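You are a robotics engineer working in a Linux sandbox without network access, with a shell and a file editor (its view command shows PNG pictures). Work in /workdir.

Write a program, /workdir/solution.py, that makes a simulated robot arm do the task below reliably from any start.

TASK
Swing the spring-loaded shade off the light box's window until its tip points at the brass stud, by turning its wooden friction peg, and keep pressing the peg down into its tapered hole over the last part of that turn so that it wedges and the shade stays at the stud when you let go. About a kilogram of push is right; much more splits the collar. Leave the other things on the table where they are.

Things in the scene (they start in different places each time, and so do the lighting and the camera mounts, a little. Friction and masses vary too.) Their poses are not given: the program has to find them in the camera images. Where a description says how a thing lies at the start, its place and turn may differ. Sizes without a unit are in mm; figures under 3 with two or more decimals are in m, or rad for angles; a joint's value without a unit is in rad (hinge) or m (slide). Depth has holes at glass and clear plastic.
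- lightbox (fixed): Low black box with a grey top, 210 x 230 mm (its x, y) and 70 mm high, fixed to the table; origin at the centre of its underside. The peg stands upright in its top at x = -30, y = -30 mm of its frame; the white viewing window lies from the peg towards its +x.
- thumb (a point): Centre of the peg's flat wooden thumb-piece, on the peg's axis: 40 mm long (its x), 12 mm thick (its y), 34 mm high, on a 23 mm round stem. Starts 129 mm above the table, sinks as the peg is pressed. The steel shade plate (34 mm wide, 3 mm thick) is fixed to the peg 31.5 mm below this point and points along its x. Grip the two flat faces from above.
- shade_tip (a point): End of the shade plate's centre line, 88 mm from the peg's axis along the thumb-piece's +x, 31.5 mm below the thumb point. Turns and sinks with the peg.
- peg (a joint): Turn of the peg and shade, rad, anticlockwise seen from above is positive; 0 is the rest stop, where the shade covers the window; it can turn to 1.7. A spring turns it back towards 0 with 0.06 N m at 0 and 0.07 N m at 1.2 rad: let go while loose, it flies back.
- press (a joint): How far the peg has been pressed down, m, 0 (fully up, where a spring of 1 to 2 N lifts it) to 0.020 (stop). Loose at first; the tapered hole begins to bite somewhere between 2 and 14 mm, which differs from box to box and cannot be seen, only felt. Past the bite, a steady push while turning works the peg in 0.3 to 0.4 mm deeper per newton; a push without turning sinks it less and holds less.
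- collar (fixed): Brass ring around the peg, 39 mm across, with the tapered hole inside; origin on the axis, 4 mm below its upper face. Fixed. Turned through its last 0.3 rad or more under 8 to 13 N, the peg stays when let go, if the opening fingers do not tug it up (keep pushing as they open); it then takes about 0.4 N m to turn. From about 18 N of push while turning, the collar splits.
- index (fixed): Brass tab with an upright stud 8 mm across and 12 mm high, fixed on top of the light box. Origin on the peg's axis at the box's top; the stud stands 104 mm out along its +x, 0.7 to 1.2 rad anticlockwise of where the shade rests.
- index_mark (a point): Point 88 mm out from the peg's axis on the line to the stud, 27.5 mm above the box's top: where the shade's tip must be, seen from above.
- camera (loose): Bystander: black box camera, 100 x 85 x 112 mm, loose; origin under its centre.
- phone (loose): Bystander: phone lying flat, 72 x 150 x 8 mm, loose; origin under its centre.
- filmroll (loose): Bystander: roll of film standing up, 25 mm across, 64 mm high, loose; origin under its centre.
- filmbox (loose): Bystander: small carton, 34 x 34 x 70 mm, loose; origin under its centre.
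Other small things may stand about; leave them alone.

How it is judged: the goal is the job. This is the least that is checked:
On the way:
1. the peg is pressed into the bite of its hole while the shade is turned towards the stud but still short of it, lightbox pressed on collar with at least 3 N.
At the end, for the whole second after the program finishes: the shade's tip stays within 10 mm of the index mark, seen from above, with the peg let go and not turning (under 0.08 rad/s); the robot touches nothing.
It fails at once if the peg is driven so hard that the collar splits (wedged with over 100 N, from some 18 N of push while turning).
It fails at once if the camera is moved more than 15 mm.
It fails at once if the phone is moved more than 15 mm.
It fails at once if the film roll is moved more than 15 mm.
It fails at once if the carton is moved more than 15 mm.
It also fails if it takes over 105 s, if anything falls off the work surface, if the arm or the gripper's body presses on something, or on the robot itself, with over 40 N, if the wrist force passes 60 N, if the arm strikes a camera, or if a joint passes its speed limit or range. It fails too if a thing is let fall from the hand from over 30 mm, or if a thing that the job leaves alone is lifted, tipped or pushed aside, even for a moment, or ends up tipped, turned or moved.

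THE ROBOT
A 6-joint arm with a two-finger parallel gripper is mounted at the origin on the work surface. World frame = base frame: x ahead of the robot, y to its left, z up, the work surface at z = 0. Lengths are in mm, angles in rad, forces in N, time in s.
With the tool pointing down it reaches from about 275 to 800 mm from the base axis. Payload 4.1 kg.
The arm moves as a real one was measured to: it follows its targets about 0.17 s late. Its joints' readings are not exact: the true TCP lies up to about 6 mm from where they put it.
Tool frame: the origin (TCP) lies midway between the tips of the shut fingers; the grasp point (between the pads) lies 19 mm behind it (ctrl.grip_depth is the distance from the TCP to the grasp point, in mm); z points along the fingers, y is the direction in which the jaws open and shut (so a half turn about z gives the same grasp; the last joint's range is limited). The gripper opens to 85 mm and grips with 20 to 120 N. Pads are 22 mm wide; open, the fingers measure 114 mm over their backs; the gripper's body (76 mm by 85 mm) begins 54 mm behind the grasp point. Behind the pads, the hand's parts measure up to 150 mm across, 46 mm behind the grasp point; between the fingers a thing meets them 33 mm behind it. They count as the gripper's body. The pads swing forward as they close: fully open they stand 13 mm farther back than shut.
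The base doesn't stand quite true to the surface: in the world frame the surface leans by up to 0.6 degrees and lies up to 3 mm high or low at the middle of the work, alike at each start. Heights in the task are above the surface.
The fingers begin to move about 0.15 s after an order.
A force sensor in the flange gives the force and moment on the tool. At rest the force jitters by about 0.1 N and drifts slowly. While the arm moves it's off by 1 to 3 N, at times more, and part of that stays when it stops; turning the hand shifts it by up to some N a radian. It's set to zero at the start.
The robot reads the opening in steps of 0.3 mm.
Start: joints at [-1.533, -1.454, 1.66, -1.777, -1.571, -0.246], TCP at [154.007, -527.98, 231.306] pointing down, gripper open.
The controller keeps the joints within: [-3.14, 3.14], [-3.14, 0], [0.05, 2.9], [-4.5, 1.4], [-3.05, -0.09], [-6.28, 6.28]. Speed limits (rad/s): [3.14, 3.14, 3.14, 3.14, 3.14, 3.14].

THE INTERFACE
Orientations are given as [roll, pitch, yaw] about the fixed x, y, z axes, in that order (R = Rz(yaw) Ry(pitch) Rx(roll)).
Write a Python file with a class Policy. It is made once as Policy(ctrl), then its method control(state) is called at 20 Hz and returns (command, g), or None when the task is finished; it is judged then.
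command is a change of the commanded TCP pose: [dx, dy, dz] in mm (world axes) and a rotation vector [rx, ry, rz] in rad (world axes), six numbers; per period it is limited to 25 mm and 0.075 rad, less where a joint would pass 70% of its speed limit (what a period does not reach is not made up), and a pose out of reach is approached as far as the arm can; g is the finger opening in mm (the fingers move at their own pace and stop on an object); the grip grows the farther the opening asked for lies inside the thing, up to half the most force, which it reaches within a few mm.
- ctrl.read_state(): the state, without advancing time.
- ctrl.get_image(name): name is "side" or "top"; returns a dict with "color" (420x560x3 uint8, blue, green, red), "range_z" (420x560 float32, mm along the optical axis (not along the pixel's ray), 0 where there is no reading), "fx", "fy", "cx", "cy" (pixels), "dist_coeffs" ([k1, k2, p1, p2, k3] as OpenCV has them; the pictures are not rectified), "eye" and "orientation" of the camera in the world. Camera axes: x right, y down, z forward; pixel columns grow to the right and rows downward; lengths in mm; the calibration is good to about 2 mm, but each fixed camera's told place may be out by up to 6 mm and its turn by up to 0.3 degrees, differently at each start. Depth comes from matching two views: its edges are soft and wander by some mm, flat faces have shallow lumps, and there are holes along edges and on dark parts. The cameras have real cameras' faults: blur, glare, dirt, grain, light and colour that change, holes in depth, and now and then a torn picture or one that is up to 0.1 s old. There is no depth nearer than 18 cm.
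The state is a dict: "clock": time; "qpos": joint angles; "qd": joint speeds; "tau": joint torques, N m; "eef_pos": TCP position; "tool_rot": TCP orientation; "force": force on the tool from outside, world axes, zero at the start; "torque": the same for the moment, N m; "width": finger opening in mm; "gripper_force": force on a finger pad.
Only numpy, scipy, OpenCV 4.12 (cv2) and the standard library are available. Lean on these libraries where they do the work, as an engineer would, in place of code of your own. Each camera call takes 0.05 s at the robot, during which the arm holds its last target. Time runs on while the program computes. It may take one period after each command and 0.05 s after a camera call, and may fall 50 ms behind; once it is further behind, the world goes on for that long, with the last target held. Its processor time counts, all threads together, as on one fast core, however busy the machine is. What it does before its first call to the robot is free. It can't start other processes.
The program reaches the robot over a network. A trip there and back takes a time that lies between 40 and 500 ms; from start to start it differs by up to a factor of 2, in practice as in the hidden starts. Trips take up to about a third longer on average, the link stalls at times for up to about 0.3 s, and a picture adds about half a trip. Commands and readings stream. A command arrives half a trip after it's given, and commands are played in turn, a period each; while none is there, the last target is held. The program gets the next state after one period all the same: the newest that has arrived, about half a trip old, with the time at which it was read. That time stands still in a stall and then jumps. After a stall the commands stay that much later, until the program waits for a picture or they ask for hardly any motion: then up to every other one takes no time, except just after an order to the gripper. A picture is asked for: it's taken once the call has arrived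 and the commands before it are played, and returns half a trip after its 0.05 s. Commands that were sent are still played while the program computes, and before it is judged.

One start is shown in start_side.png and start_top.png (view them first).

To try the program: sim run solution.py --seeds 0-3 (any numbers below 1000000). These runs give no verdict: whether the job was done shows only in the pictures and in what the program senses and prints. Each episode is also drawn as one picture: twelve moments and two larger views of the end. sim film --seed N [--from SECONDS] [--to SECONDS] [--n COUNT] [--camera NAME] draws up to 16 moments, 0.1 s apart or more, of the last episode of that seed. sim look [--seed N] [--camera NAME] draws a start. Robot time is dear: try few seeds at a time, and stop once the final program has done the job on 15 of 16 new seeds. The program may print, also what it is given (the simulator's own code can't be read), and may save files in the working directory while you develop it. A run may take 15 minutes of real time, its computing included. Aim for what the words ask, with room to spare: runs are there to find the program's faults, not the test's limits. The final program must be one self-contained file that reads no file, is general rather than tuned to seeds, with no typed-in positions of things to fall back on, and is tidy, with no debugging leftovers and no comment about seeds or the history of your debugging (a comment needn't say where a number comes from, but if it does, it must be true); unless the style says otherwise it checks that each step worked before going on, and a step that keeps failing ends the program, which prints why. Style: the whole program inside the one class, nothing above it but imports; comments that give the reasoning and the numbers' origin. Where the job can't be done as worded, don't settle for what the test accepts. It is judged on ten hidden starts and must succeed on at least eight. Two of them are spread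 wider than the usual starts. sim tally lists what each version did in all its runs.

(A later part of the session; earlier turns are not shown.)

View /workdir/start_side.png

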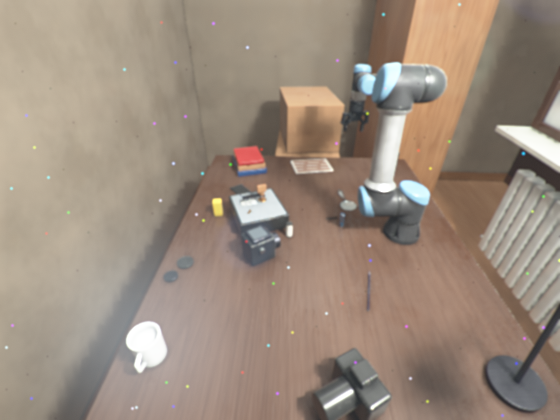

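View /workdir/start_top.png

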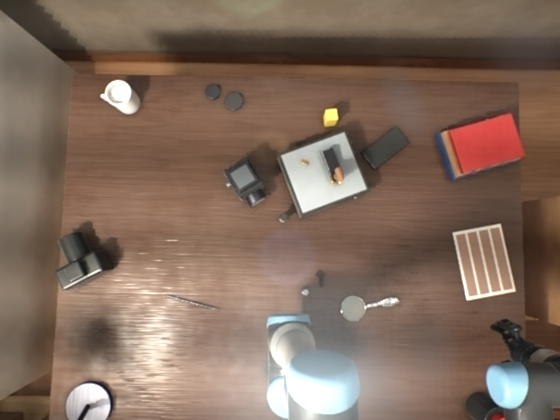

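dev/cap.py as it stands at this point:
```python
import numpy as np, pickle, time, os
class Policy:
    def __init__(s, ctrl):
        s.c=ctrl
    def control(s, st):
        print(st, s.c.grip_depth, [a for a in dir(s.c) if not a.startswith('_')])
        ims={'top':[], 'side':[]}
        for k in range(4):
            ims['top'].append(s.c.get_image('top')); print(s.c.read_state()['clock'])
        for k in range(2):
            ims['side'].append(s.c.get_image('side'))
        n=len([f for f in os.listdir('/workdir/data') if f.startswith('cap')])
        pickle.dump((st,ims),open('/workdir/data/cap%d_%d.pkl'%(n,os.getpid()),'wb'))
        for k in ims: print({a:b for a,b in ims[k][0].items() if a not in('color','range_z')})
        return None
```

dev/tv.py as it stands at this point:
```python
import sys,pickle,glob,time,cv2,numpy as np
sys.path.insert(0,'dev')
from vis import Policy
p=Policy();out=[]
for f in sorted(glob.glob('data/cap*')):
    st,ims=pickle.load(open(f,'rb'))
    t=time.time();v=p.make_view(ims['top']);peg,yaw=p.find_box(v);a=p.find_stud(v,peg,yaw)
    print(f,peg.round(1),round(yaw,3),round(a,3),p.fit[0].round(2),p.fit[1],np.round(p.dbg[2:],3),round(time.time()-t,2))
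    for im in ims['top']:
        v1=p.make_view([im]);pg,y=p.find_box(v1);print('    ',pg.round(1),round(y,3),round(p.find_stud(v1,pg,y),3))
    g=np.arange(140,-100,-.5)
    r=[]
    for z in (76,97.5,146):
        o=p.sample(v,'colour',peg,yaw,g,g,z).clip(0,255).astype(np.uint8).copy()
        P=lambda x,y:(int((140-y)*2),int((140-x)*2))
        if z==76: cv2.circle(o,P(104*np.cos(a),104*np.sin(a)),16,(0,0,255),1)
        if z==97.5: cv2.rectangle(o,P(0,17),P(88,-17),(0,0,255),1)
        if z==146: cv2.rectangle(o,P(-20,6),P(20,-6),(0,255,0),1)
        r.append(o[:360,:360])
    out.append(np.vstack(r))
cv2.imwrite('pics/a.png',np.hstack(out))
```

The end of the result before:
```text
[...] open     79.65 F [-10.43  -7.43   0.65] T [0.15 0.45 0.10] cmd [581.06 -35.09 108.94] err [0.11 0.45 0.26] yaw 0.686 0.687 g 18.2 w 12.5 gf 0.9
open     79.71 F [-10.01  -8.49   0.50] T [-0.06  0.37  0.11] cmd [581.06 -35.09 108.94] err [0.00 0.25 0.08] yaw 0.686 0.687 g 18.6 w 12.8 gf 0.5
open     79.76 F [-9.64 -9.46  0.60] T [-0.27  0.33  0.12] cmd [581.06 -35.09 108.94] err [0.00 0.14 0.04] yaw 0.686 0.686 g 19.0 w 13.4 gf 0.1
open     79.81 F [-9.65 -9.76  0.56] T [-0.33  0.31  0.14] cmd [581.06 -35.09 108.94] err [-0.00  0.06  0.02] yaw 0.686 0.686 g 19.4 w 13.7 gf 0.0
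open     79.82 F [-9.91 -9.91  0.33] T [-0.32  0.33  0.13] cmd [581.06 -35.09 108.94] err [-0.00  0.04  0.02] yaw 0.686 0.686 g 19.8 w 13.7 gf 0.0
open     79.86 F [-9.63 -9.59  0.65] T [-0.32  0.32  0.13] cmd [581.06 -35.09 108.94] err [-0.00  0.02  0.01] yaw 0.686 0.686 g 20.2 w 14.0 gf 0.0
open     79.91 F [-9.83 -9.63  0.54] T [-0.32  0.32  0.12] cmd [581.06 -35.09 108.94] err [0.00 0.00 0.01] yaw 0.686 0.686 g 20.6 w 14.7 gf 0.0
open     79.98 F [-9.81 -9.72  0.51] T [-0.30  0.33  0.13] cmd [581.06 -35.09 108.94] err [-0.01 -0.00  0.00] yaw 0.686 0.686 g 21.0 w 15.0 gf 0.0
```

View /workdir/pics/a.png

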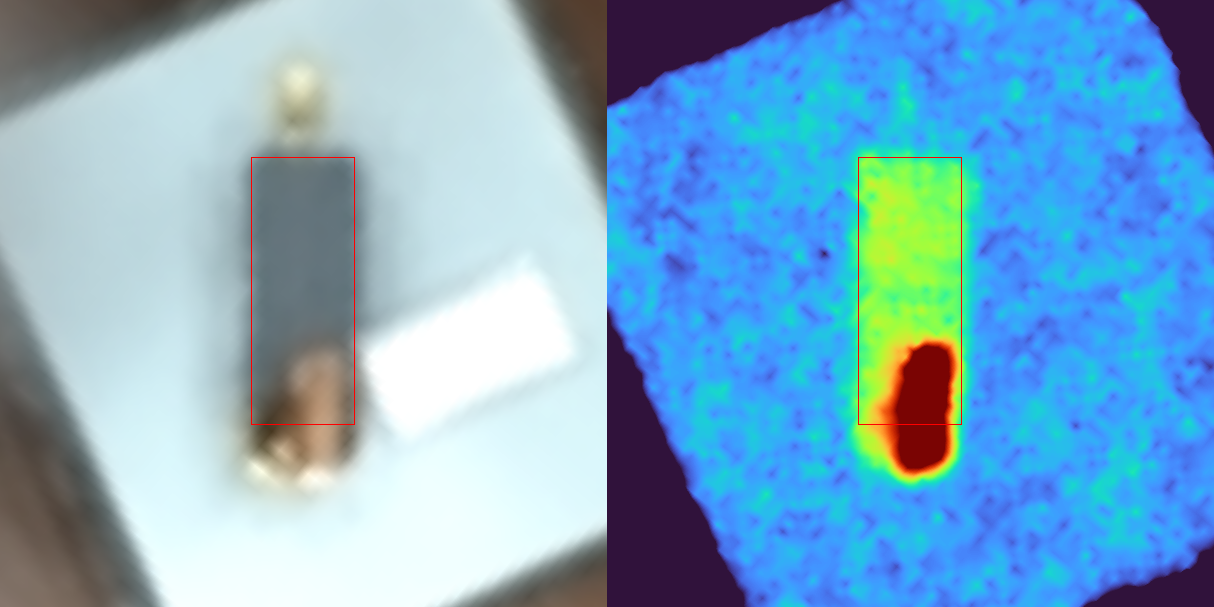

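```bash
cd /workdir; for s in $(seq 10 33); do sim look --seed $s --camera top; done | tail -3; ls pics; python3 - <<'E'
import pickle,glob,cv2,numpy as np
for f in sorted(glob.glob('data/cap*')):
    st,ims=pickle.load(open(f,'rb'))
    for k in ims:
        m=[]
        for im in ims[k]:
            c=im['color'].astype(int);d=c-cv2.medianBlur(im['color'],5)
            m.append((d.max(2)-d.min(2))>60)
        print(f,k,[x.sum() for x in m],(m[0]&m[1]).sum())
E
```

```text
picture: /workdir/pics/look_22.png
picture: /workdir/pics/look_23.png
picture: /workdir/pics/look_24.png
a.png
b.png
film_7_0.png
look_1.png
look_10.png
look_11.png
look_12.png
look_13.png
look_14.png
look_15.png
look_16.png
look_17.png
look_18.png
look_19.png
look_2.png
look_20.png
look_21.png
look_22.png
look_23.png
look_24.png
look_3.png
look_4.png
look_5.png
look_6.png
look_7.png
look_8.png
look_9.png
p.png
data/cap0_890.pkl top [np.int64(0), np.int64(0), np.int64(0), np.int64(0)] 0
data/cap0_890.pkl side [np.int64(139), np.int64(26)] 26
data/cap1_889.pkl top [np.int64(0), np.int64(0), np.int64(0), np.int64(0)] 0
data/cap1_889.pkl side [np.int64(134), np.int64(133)] 133
data/cap2_891.pkl top [np.int64(0), np.int64(0), np.int64(0), np.int64(0)] 0
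data/cap2_891.pkl side [np.int64(344), np.int64(340)] 339
data/cap3_888.pkl top [np.int64(0), np.int64(0), np.int64(0), np.int64(0)] 0
data/cap3_888.pkl side [np.int64(315), np.int64(313)] 311
data/cap4_2142.pkl top [np.int64(0), np.int64(0), np.int64(0), np.int64(0)] 0
data/cap4_2142.pkl side [np.int64(95), np.int64(99)] 81
data/cap5_2145.pkl top [np.int64(0), np.int64(0), np.int64(0), np.int64(0)] 0
data/cap5_2145.pkl side [np.int64(271), np.int64(179)] 118
```

```bash
cd /workdir; python3 - <<'E'
import cv2,numpy as np
I=[cv2.imread('pics/look_%d.png'%k) for k in range(1,25)];print(I[0].shape)
h,w=I[0].shape[:2]
I=[i[int(h*.1):int(h*.75),int(w*.22):int(w*.8)] for i in I]
I=[cv2.resize(i,(325,273),interpolation=cv2.INTER_AREA) for i in I]
cv2.imwrite('pics/a.png',np.vstack([np.hstack(I[k:k+6]) for k in range(0,24,6)]))
E
```

View /workdir/pics/a.png

```text
(420, 560, 3)
```

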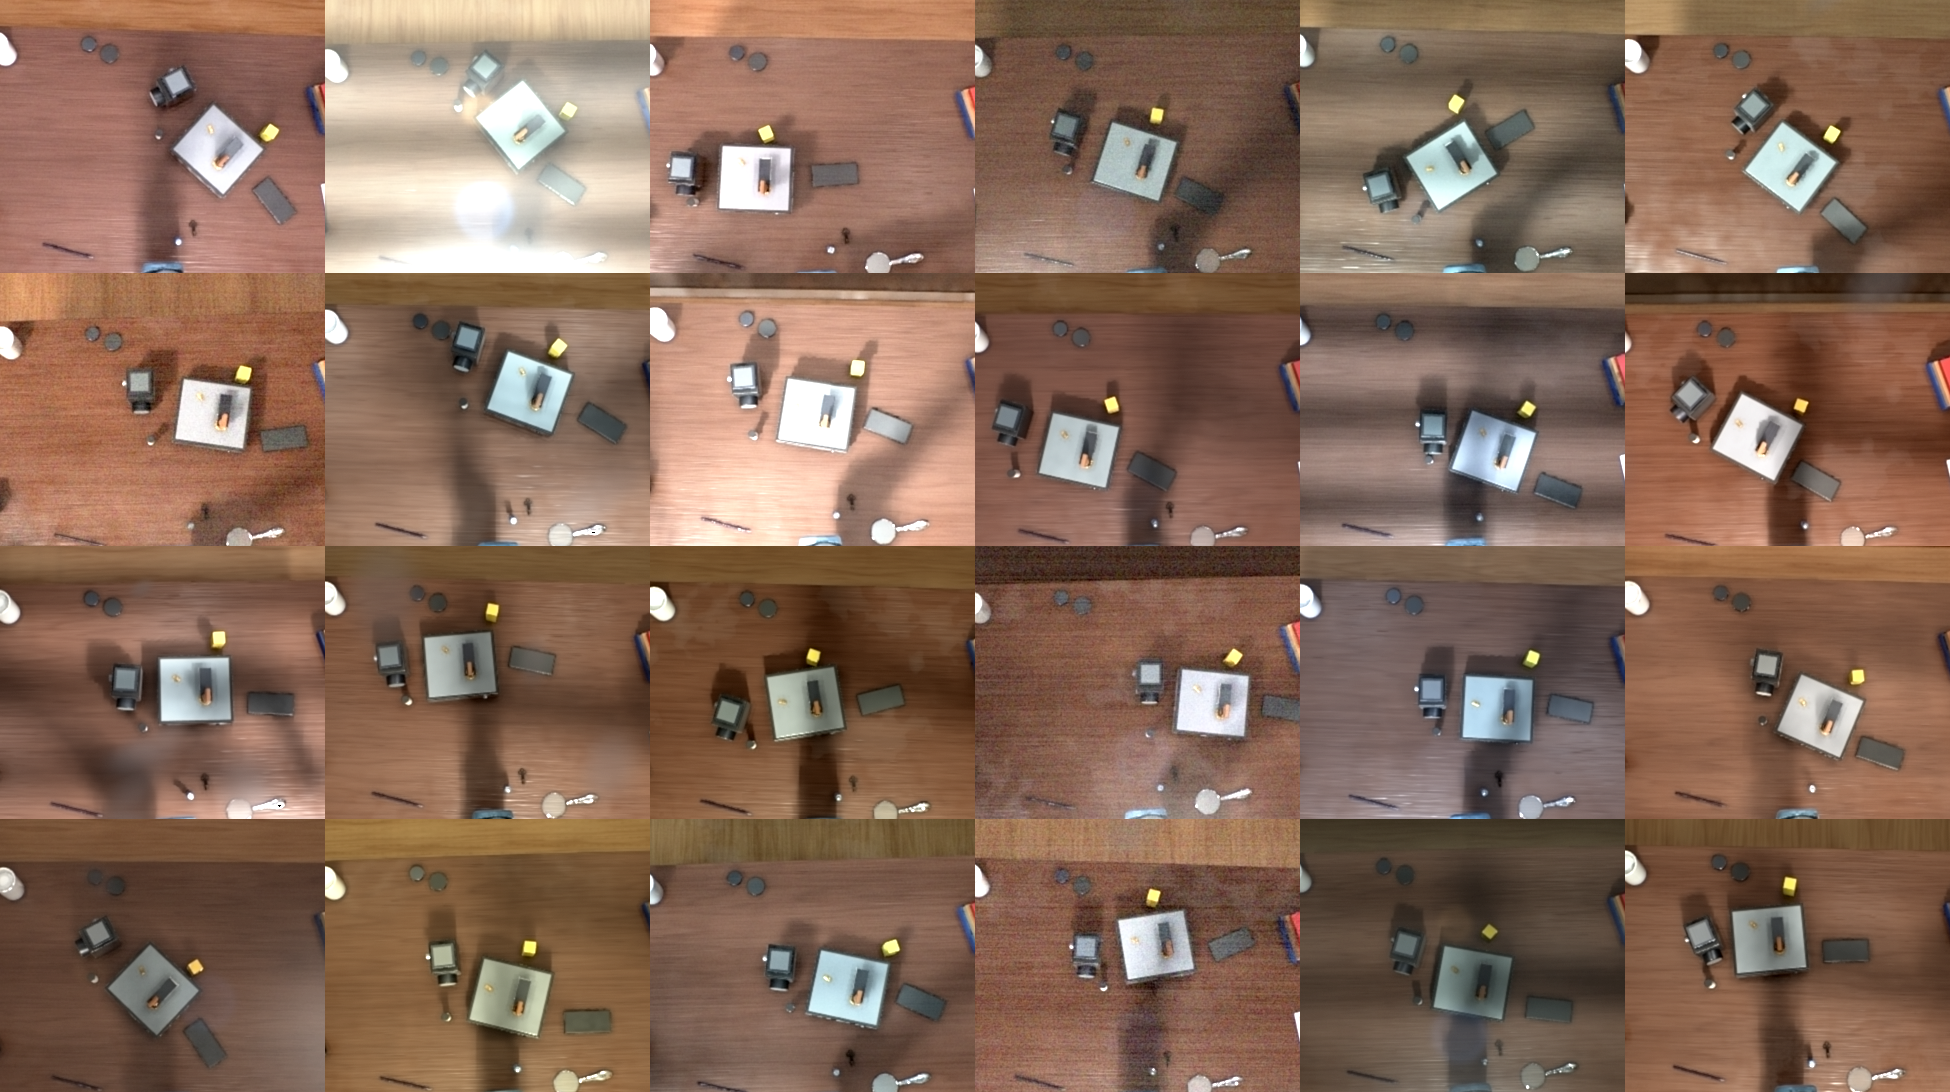

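```bash
cd /workdir; sed -i 's/range(4)/range(5)/; s/range(2)/range(4)/; /print(st, /d; /for k in ims: print/d; s/; print(s.c.read_state.*//' dev/cap.py; for s in 11 18 25; do sim run dev/cap.py --seeds $s | head -1; done; ls data; sed -i "s/rows\[:3\]/rows[6:9]/" dev/view.py; python3 dev/view.py; python3 dev/tv.py | grep cap; python3 dev/view.py >/dev/null
```

View /workdir/pics/a.png

```text
seed 11: ran (5.1 s)
seed 18: ran (6.4 s)
seed 25: ran (5.69 s)
cap0_890.pkl
cap1_889.pkl
cap2_891.pkl
cap3_888.pkl
cap4_2142.pkl
cap5_2145.pkl
cap6_5081.pkl
cap7_5505.pkl
cap8_5980.pkl
end_583.pkl
exp_583.pkl
data/cap0_890.pkl [ 368.99345569   45.47107086 1254.72460227] [586.11281073 214.13129041  66.36983673]
data/cap1_889.pkl [ 393.41032985   45.61896971 1261.10836329] [587.01313904 -89.59611147  70.38430126]
data/cap2_891.pkl [ 386.64029242   34.9290451  1233.76767748] [619.90378609 -11.69498627  76.75102552]
data/cap3_888.pkl [ 380.38692388   62.41859035 1260.13512104] [ 450.22107182 -123.38358238   68.19087844]
data/cap4_2142.pkl [ 370.02685109   32.36325267 1258.1014273 ] [541.81757878  11.26925559  59.92857313]
data/cap5_2145.pkl [ 379.00637311   57.32709456 1245.87045494] [490.79616435 148.97693608  68.77980555]
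data/cap6_5081.pkl [ 375.88420576   37.31303018 1265.31375234] [635.24091205 -61.06274788  68.31417594]
data/cap7_5505.pkl [ 389.62661404   28.12027905 1257.99068375] [569.61150337  35.71070476  62.86244683]
data/cap8_5980.pkl [ 376.49777741   30.26121265 1262.27670817] [ 506.78327563 -210.04970327   67.02963391]
data/cap0_890.pkl [576.6 158.9] 0.448 0.87 [-0.   -0.14  0.   -4.58] 0.9571428571428572 [1.40000e-01 1.90000e-02 1.06683e+02] 0.16
data/cap1_889.pkl [ 548.6 -111.7] 5.908 0.921 [ 0.02  0.03  0.   -4.44] 1.0 [1.55000e-01 2.20000e-02 1.08231e+02] 0.12
data/cap2_891.pkl [583.6 -32.7] 5.835 1.135 [ 0.07  0.02 -0.   -4.49] 1.0 [1.64000e-01 1.80000e-02 1.07364e+02] 0.12
data/cap3_888.pkl [ 415.5 -151.3] 6.033 0.925 [ 0.13  0.13 -0.   -4.51] 1.0 [2.01000e-01 2.10000e-02 1.07201e+02] 0.12
data/cap4_2142.pkl [501.6 -16. ] 6.004 0.917 [ 0.17  0.08 -0.   -4.72] 1.0 [1.59000e-01 1.80000e-02 1.06936e+02] 0.11
data/cap5_2145.pkl [449.5 133.4] 5.761 0.908 [ 0.09  0.04  0.   -4.58] 0.9285714285714286 [9.60000e-02 1.40000e-02 1.07732e+02] 0.12
data/cap6_5081.pkl [592.6 -62.6] 5.383 1.025 [ 0.04  0.01 -0.   -4.42] 1.0 [8.50000e-02 7.00000e-03 1.08928e+02] 0.11
data/cap7_5505.pkl [531.6   3. ] 6.151 1.093 [ 0.3  -0.01 -0.   -4.04] 0.9928571428571429 [2.70000e-02 0.00000e+00 1.03118e+02] 0.12
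data/cap8_5980.pkl [ 472.2 -240.7] 6.158 0.869 [ 0.04  0.15 -0.   -4.63] 1.0 [1.42000e-01 1.70000e-02 1.07153e+02] 0.12
```

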